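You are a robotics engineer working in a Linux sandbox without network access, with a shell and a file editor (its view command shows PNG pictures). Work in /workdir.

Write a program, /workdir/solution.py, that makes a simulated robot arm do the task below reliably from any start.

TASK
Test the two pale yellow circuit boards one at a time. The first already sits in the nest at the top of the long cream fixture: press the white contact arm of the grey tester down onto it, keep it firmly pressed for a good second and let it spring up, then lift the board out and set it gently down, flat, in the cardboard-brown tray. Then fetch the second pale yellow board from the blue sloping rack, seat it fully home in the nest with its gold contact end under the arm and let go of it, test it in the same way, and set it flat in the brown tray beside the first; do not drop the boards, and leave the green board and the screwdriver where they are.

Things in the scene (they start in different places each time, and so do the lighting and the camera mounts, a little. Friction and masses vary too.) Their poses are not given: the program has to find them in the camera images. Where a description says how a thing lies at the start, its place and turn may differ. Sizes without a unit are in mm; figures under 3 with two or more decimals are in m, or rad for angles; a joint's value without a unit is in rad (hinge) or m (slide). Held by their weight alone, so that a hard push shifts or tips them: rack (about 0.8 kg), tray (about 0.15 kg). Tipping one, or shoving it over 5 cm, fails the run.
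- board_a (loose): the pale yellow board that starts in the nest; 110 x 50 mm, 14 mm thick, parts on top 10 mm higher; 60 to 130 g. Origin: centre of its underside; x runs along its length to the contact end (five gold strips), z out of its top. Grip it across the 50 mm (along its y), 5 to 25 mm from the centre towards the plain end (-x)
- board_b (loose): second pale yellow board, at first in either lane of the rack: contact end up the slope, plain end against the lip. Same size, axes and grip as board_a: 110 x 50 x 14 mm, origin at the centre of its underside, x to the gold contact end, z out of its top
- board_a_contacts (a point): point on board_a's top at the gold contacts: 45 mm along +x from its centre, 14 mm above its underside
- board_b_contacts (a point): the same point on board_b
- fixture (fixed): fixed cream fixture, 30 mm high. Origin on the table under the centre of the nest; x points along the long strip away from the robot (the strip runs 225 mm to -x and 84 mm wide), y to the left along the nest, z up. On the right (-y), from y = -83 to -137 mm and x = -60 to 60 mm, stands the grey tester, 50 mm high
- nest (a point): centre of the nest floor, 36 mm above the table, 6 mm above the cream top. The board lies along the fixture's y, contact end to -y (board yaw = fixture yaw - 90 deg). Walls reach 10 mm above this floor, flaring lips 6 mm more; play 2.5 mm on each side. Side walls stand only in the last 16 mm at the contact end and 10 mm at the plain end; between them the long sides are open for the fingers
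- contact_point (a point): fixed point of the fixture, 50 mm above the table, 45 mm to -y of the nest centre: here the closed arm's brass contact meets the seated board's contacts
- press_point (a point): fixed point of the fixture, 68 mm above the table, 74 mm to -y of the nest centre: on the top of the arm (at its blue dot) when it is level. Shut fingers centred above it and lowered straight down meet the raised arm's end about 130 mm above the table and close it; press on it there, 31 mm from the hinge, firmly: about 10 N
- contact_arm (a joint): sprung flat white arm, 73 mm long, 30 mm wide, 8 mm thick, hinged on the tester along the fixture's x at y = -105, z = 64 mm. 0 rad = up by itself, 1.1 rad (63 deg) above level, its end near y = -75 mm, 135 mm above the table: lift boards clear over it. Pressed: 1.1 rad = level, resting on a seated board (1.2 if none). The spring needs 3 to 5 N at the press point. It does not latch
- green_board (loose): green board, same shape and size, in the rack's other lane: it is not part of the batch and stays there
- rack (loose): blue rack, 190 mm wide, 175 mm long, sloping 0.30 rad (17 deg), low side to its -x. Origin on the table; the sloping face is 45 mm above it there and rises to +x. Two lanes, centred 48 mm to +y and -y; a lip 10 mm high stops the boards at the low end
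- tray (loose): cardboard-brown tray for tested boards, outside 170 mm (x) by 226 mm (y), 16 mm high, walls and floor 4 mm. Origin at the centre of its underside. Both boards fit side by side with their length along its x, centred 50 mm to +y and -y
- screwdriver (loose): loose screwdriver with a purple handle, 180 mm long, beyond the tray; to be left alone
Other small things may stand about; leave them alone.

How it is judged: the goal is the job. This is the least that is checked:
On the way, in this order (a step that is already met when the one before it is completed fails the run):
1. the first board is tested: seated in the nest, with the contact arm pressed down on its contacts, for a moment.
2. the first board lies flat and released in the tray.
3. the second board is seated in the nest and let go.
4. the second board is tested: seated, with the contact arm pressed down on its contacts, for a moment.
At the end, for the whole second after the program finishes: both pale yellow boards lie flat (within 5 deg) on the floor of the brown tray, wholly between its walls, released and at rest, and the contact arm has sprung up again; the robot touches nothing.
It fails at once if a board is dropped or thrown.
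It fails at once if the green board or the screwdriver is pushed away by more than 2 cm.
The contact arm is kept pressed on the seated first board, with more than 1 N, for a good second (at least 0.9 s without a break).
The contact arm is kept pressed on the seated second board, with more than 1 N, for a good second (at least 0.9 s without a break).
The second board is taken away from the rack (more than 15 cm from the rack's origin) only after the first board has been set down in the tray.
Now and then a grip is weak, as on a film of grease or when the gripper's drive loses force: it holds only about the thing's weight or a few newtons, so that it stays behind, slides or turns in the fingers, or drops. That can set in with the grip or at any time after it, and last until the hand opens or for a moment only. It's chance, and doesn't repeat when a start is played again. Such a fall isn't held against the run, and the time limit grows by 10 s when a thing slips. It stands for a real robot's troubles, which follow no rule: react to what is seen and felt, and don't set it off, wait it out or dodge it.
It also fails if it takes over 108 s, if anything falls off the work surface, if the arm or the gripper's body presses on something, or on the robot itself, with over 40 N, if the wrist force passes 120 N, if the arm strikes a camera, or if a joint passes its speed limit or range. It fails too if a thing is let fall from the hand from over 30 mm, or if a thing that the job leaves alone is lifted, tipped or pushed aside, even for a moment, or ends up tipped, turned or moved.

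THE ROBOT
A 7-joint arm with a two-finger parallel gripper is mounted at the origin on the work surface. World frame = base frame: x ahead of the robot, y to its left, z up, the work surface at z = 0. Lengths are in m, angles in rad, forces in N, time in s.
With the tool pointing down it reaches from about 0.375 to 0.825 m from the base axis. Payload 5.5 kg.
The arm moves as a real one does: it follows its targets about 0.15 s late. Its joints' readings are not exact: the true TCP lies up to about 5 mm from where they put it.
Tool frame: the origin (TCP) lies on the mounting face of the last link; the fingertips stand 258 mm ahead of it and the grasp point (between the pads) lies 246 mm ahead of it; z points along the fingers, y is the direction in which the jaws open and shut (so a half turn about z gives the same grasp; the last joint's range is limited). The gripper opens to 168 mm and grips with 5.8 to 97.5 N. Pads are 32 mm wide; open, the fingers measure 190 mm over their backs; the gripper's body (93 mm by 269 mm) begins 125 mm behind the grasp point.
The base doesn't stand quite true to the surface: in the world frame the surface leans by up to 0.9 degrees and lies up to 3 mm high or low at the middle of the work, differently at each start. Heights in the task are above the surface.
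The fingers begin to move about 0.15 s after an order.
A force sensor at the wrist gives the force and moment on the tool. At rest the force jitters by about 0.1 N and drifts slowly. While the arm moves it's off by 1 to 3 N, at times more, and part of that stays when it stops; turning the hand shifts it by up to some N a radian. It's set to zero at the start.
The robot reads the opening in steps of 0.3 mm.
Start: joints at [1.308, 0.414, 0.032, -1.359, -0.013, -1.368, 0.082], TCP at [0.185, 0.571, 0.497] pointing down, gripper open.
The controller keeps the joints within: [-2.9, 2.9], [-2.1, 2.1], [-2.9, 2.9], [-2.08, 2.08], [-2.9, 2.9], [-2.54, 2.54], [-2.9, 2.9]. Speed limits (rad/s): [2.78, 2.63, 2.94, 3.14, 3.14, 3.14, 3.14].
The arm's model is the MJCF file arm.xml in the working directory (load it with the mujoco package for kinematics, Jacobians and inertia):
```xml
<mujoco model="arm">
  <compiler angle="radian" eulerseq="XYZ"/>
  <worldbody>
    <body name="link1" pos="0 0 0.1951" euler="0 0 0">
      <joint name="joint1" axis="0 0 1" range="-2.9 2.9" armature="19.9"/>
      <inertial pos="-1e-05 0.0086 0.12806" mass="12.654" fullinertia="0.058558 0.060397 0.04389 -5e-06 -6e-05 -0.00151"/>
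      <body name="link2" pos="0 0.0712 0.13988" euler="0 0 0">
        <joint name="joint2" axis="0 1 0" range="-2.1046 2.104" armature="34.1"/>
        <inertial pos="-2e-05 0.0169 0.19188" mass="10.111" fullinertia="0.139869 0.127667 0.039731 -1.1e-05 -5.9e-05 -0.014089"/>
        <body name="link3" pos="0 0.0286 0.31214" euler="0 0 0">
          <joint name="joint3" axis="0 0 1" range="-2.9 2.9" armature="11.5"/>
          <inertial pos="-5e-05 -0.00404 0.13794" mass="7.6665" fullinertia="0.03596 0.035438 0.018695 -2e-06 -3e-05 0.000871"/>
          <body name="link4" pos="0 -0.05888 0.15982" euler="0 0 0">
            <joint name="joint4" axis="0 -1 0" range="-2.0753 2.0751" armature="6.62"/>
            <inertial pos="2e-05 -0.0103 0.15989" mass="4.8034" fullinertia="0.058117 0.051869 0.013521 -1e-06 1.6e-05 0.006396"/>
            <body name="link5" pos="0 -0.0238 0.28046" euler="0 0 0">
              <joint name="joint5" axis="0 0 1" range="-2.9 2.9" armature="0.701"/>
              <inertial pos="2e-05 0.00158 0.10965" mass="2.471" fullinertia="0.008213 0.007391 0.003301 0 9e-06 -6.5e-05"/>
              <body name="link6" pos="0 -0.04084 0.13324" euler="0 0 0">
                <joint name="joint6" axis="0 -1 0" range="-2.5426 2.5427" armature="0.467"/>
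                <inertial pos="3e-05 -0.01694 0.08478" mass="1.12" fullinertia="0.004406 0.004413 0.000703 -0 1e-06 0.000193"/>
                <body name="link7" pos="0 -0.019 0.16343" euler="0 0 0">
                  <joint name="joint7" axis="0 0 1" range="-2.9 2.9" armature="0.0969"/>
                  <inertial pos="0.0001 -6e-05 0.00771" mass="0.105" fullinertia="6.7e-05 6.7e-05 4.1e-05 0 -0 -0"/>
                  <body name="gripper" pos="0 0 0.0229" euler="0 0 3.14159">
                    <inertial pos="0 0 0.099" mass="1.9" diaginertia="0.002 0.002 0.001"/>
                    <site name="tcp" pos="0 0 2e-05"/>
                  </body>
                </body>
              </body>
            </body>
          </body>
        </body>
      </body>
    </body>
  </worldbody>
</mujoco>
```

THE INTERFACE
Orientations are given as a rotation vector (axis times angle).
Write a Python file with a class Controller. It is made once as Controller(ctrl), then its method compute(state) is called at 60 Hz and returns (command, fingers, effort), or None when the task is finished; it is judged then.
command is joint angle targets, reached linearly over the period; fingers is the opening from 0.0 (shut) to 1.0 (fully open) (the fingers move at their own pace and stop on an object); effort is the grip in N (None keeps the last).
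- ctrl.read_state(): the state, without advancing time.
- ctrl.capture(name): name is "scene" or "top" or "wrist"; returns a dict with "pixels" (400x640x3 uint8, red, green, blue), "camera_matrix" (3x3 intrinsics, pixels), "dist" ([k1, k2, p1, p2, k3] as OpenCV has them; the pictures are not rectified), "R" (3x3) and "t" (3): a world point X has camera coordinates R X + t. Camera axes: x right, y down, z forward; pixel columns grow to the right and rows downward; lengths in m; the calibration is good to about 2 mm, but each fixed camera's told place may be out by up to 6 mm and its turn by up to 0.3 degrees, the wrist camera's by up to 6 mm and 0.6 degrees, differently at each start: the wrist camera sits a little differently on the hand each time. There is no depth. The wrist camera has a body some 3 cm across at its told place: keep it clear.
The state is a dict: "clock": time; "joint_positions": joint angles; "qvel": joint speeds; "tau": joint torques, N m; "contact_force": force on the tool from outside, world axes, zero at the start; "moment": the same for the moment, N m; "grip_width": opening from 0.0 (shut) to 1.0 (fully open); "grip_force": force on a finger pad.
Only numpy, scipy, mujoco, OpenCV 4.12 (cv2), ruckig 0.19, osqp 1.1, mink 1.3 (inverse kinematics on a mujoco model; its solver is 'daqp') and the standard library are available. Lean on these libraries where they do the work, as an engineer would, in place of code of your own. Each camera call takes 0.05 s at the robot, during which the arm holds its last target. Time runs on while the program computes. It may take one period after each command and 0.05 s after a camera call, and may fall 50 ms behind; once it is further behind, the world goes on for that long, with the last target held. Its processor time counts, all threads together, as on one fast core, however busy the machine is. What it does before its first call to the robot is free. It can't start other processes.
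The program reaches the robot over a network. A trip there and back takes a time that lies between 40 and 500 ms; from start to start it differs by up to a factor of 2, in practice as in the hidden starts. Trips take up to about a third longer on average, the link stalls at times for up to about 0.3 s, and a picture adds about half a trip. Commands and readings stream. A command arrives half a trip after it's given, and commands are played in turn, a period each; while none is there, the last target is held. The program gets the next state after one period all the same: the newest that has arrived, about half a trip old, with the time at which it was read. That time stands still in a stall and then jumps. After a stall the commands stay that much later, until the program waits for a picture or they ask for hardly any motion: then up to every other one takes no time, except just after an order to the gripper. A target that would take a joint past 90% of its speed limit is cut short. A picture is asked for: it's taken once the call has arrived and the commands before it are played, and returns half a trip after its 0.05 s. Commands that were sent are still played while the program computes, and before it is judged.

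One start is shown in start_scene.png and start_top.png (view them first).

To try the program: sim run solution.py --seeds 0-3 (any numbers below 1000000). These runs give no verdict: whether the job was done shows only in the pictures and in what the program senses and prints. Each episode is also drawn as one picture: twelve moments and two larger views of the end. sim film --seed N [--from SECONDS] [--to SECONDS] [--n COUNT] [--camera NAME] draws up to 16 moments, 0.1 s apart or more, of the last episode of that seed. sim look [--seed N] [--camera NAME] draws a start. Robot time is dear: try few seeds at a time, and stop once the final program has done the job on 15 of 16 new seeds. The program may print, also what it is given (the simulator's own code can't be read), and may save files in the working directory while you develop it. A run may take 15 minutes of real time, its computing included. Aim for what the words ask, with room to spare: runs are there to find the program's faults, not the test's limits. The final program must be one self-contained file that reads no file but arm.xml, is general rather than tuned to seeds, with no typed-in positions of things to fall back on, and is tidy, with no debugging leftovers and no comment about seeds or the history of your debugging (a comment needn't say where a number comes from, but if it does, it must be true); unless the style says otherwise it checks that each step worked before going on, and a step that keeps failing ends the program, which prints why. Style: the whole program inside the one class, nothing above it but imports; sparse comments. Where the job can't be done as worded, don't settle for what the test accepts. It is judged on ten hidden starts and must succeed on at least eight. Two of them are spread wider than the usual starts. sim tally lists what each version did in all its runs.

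View /workdir/start_scene.png

View /workdir/start_top.png

```bash
cd /workdir; ls -la; sim --help; sim run --help; sim look --help; sim film --help; nproc; python -V
```

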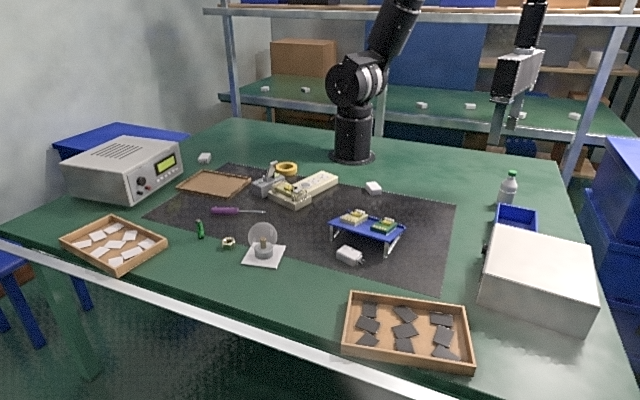

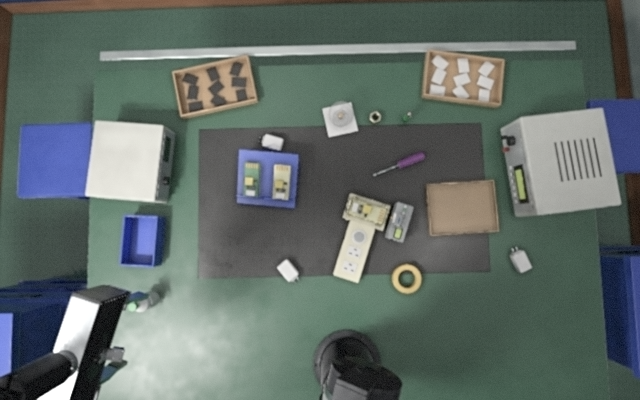

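```text
total 792
drwxr-xr-x  3 agent agent   4096 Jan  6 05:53 .
drwxr-xr-x 23 root  root    4096 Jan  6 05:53 ..
-rw-r--r--  1 agent agent   2420 Jan  1  1970 arm.xml
drwxr-xr-x  2 agent agent   4096 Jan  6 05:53 pics
-rw-r--r--  1 agent agent 439455 Jan  1  1970 start_scene.png
-rw-r--r--  1 agent agent 349421 Jan  1  1970 start_top.png
usage: sim [-h] {run,look,film,tally} ...

positional arguments:
  {run,look,film,tally}

options:
  -h, --help            show this help message and exit
usage: sim run [-h] [--seeds SEEDS] [--film] program

positional arguments:
  program

options:
  -h, --help     show this help message and exit
  --seeds SEEDS
  --film
usage: sim look [-h] [--seed SEED] [--camera CAMERA]

options:
  -h, --help       show this help message and exit
  --seed SEED
  --camera CAMERA
usage: sim film [-h] [--seed SEED] [--from START] [--to STOP] [--n N]
                [--camera CAMERA]

options:
  -h, --help       show this help message and exit
  --seed SEED
  --from START
  --to STOP
  --n N
  --camera CAMERA
4
Python 3.13.15
```

```bash
cd /workdir; for s in 1 2 3 4 5 6; do sim look --seed $s --camera top; done; sim look --seed 1 --camera wrist; ls pics; sim tally
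```

```text
picture: /workdir/pics/look_1.png
picture: /workdir/pics/look_2.png
picture: /workdir/pics/look_3.png
picture: /workdir/pics/look_4.png
picture: /workdir/pics/look_5.png
picture: /workdir/pics/look_6.png
picture: /workdir/pics/look_7.png
look_1.png
look_2.png
look_3.png
look_4.png
look_5.png
look_6.png
look_7.png
no runs yet
```

```bash
cd /workdir; python -c "
import cv2,numpy as np
im=[cv2.imread(f'pics/look_{i}.png') for i in range(1,8)]
print([i.shape for i in im])
cv2.imwrite('m.png',np.vstack([np.hstack(im[0:2]),np.hstack(im[2:4]),np.hstack(im[4:6])]))"
```

View /workdir/m.png

View /workdir/pics/look_7.png

```text
[(400, 640, 3), (400, 640, 3), (400, 640, 3), (400, 640, 3), (400, 640, 3), (400, 640, 3), (400, 640, 3)]
```

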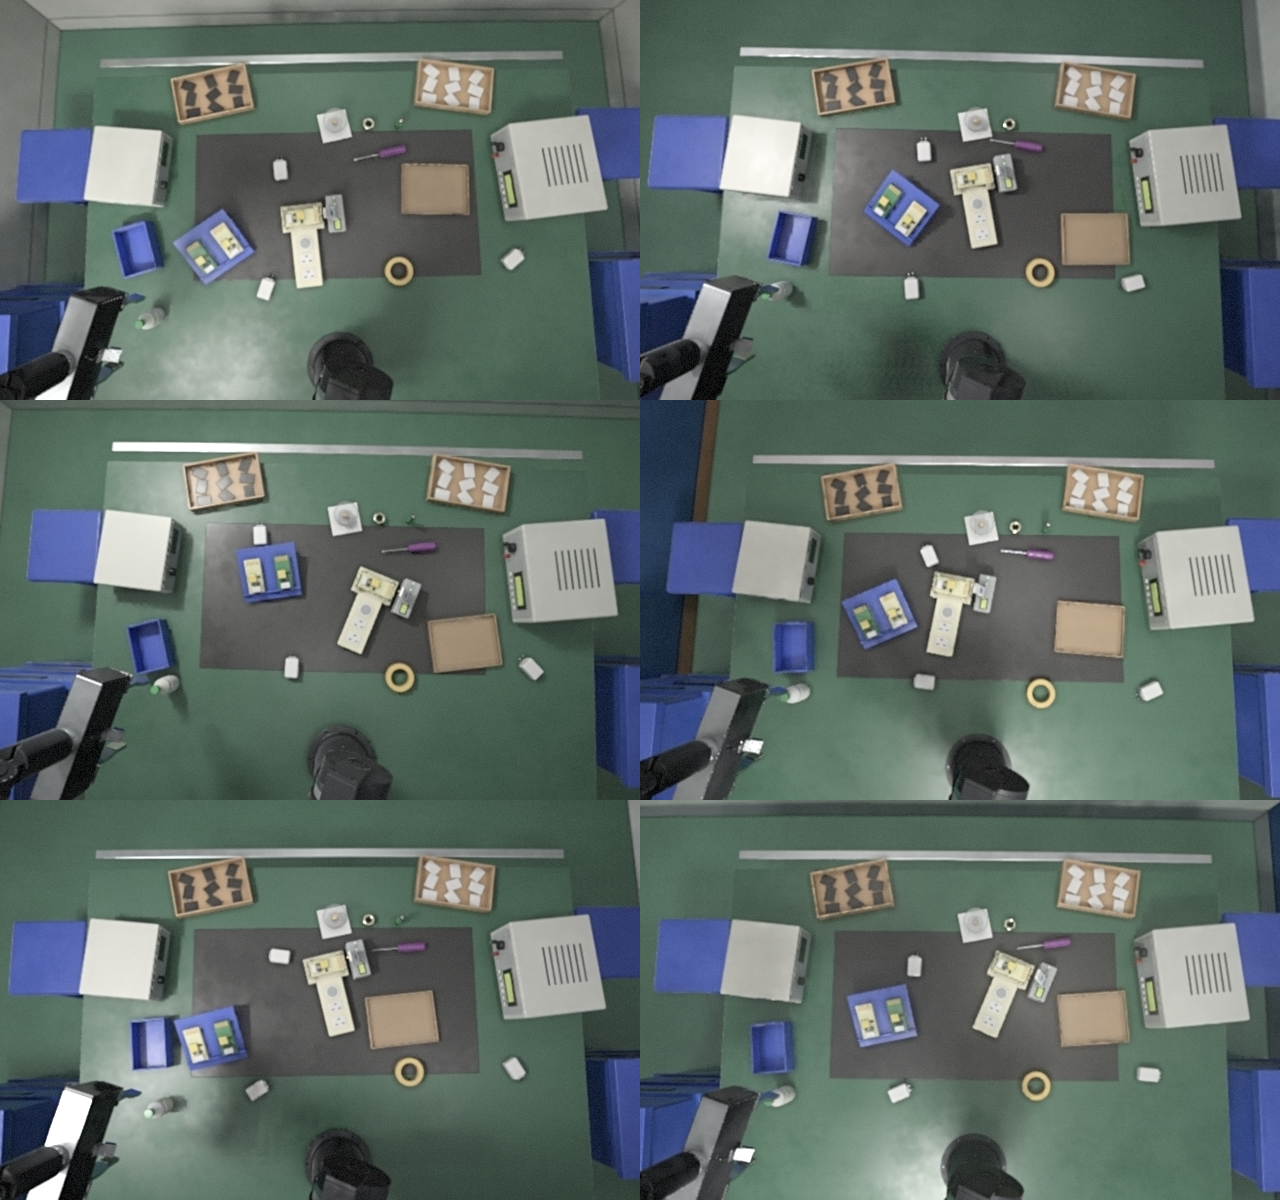

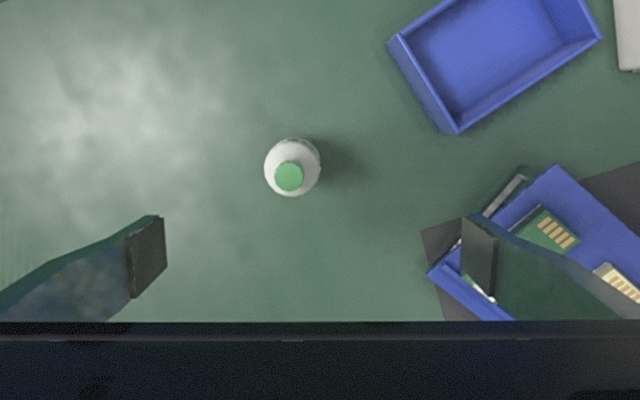

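```bash
cd /workdir; mkdir -p d; cat > p0.py <<'E'
import numpy as np, pickle, mujoco, time, os
class Controller:
    def __init__(s, c):
        s.c=c; s.n=0
    def compute(s, st):
        s.n+=1
        if s.n<4: print(st); return st['joint_positions'],1.0,None
        d={k:s.c.capture(k) for k in('top','scene','wrist')}; d['st']=st
        print(s.c.read_state()['clock'])
        k=len([f for f in os.listdir('d') if f.startswith('s0_')])
        pickle.dump(d,open(f'd/s0_{time.time():.3f}.pkl','wb'))
        m=mujoco.MjModel.from_xml_path('arm.xml');D=mujoco.MjData(m);D.qpos[:]=st['joint_positions'];mujoco.mj_forward(m,D)
        R=D.site_xmat[0].reshape(3,3);p=D.site_xpos[0]
        np.set_printoptions(precision=4,suppress=True)
        print(R,p)
        for k in('top','scene','wrist'):
            c=d[k];print(k,c['camera_matrix'],c['dist'],c['R'],-np.array(c['R']).T@c['t'],list(c))
        print(R.T@np.array(c['R']).T, R.T@(-np.array(c['R']).T@c['t']-p))
E
sim run p0.py --seeds 1-2; ls d
```

```text
seed 1: ran (2.07 s)
  peaks (forces smoothed over 0.04 s; joint_speed as a share of its limit): {'wrist_N': 0.07, 'joint_speed': 0.0}
  printed:
    {'clock': 0.0, 'joint_positions': array([ 1.30751301,  0.41456959,  0.03215913, -1.35976973, -0.01311453,
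           -1.36839062,  0.08148925]), 'qvel': array([-1.90518739e-03, -3.97039556e-05,  2.43093924e-03,  1.70824847e-03,
            1.30713894e-03,  1.84133930e-03,  9.75857311e-04]), 'tau': array([-9.27838899e-01, -8.87466043e+01, -3.94950871e+00,  3.54741901e+01,
           -1.80755537e+00,  4.81615757e-02,  7.42973213e-03]), 'contact_force': array([0., 0., 0.]), 'moment': array([ 0.00262131, -0.00599744,  0.0017744 ]), 'grip_force': 0.0, 'grip_width': 1.0002385496183206}
    {'clock': 0.0, 'joint_positions': array([ 1.30751301,  0.41456959,  0.03215913, -1.35976973, -0.01311453,
           -1.36839062,  0.08148925]), 'qvel': array([-1.90518739e-03, -3.97039556e-05,  2.43093924e-03,  1.70824847e-03,
            1.30713894e-03,  1.84133930e-03,  9.75857311e-04]), 'tau': array([-9.27838899e-01, -8.87466043e+01, -3.94950871e+00,  3.54741901e+01,
           -1.80755537e+00,  4.81615757e-02,  7.42973213e-03]), 'contact_force': array([0., 0., 0.]), 'moment': array([ 0.00262131, -0.00599744,  0.0017744 ]), 'grip_force': 0.0, 'grip_width': 1.0002385496183206}
    {'clock': 0.0, 'joint_positions': array([ 1.30751301,  0.41456959,  0.03215913, -1.35976973, -0.01311453,
           -1.36839062,  0.08148925]), 'qvel': array([-1.90518739e-03, -3.97039556e-05,  2.43093924e-03,  1.70824847e-03,
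            1.30713894e-03,  1.84133930e-03,  9.75857311e-04]), 'tau': array([-9.27838899e-01, -8.87466043e+01, -3.94950871e+00,  3.54741901e+01,
           -1.80755537e+00,  4.81615757e-02,  7.42973213e-03]), 'contact_force': array([0., 0., 0.]), 'moment': array([ 0.00262131, -0.00599744,  0.0017744 ]), 'grip_force': 0.0, 'grip_width': 1.0002385496183206}
    0.7
    [[ 0.3076  0.9515 -0.0003]
     [ 0.9515 -0.3076 -0.0009]
     [-0.0009 -0.     -1.    ]] [0.1846 0.5709 0.496 ]
    top [[363.656    0.     319.6006]
     [  0.     363.656  195.2637]
     [  0.       0.       1.    ]] [-0.0238  0.      0.      0.      0.    ] [[-0.0204 -0.9998 -0.0006]
     [-0.9953  0.0204 -0.0949]
     [ 0.0949 -0.0013 -0.9955]] [0.4345 0.0637 1.2295] ['pixels', 'camera_matrix', 'dist', 'R', 't']
    scene [[373.2127   0.     317.5684]
     [  0.     373.2127 196.0303]
     [  0.       0.       1.    ]] [0.0206 0.     0.     0.     0.    ] [[-0.3646  0.9311  0.0107]
     [ 0.433   0.1797 -0.8833]
     [-0.8243 -0.3174 -0.4687]] [1.5313 0.4523 0.6235] ['pixels', 'camera_matrix', 'dist', 'R', 't']
    wrist [[433.7182   0.     319.738 ]
     [  0.     433.7182 197.911 ]
     [  0.       0.       1.    ]] [-0.0188  0.      0.      0.      0.    ] [[ 0.951  -0.3092  0.0001]
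     [-0.3031 -0.9321  0.1982]
     [-0.0612 -0.1885 -0.9802]] [0.2067 0.6387 0.476 ] ['pixels', 'camera_matrix', 'dist', 'R', 't']
    [[-0.0017 -0.9803 -0.1973]
     [ 1.     -0.0017 -0.0002]
     [-0.0002 -0.1973  0.9803]] [0.0713 0.0002 0.0199]
seed 2: ran (1.96 s)
  peaks (forces smoothed over 0.04 s; joint_speed as a share of its limit): {'wrist_N': 0.05, 'joint_speed': 0.0}
  printed:
    {'clock': 0.0, 'joint_positions': array([ 1.30753721,  0.41458577,  0.03217231, -1.35974861, -0.01314579,
           -1.36836366,  0.08150639]), 'qvel': array([ 1.34126323e-03,  8.44172094e-04,  1.25801532e-03, -1.09855404e-03,
            1.13722581e-03, -1.01081063e-05,  3.22411030e-04]), 'tau': array([ 1.50545541e-01, -7.09635661e+01, -3.71825140e+00,  2.89561440e+01,
           -1.73435473e+00, -4.42791034e-02, -1.34302419e-03]), 'contact_force': array([0., 0., 0.]), 'moment': array([ 0.00066017,  0.00344414, -0.00187581]), 'grip_force': 0.0, 'grip_width': 1.0002385496183206}
    {'clock': 0.0, 'joint_positions': array([ 1.30753721,  0.41458577,  0.03217231, -1.35974861, -0.01314579,
           -1.36836366,  0.08150639]), 'qvel': array([ 1.34126323e-03,  8.44172094e-04,  1.25801532e-03, -1.09855404e-03,
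            1.13722581e-03, -1.01081063e-05,  3.22411030e-04]), 'tau': array([ 1.50545541e-01, -7.09635661e+01, -3.71825140e+00,  2.89561440e+01,
           -1.73435473e+00, -4.42791034e-02, -1.34302419e-03]), 'contact_force': array([0., 0., 0.]), 'moment': array([ 0.00066017,  0.00344414, -0.00187581]), 'grip_force': 0.0, 'grip_width': 1.0002385496183206}
    {'clock': 0.0, 'joint_positions': array([ 1.30753721,  0.41458577,  0.03217231, -1.35974861, -0.01314579,
           -1.36836366,  0.08150639]), 'qvel': array([ 1.34126323e-03,  8.44172094e-04,  1.25801532e-03, -1.09855404e-03,
            1.13722581e-03, -1.01081063e-05,  3.22411030e-04]), 'tau': array([ 1.50545541e-01, -7.09635661e+01, -3.71825140e+00,  2.89561440e+01,
           -1.73435473e+00, -4.42791034e-02, -1.34302419e-03]), 'contact_force': array([0., 0., 0.]), 'moment': array([ 0.00066017,  0.00344414, -0.00187581]), 'grip_force': 0.0, 'grip_width': 1.0002385496183206}
    0.6083
    [[ 0.3076  0.9515 -0.0003]
     [ 0.9515 -0.3076 -0.0009]
     [-0.0009 -0.     -1.    ]] [0.1846 0.5709 0.496 ]
    top [[363.656    0.     319.6006]
     [  0.     363.656  195.2637]
     [  0.       0.       1.    ]] [-0.0238  0.      0.      0.      0.    ] [[ 0.0121 -0.9998  0.016 ]
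     [-0.9943 -0.0137 -0.1053]
     [ 0.1055 -0.0146 -0.9943]] [0.4272 0.0663 1.2343] ['pixels', 'camera_matrix', 'dist', 'R', 't']
    scene [[373.2127   0.     317.5684]
     [  0.     373.2127 196.0303]
     [  0.       0.       1.    ]] [0.0206 0.     0.     0.     0.    ] [[-0.3892  0.9211 -0.0129]
     [ 0.4577  0.1813 -0.8704]
     [-0.7994 -0.3447 -0.4921]] [1.5372 0.4761 0.6643] ['pixels', 'camera_matrix', 'dist', 'R', 't']
    wrist [[433.7182   0.     319.738 ]
     [  0.     433.7182 197.911 ]
     [  0.       0.       1.    ]] [-0.0188  0.      0.      0.      0.    ] [[ 0.951  -0.3092  0.0001]
     [-0.3031 -0.9321  0.1982]
     [-0.0612 -0.1885 -0.9802]] [0.2067 0.6387 0.476 ] ['pixels', 'camera_matrix', 'dist', 'R', 't']
    [[-0.0017 -0.9803 -0.1973]
     [ 1.     -0.0017 -0.0002]
     [-0.0001 -0.1973  0.9803]] [0.0713 0.0002 0.02  ]
seed 1 drawn, picture: /workdir/pics/film_2_1.png
seed 2 drawn, picture: /workdir/pics/film_2_2.png
2 run
s0_1799215253.200.pkl
s0_1799215253.367.pkl
```

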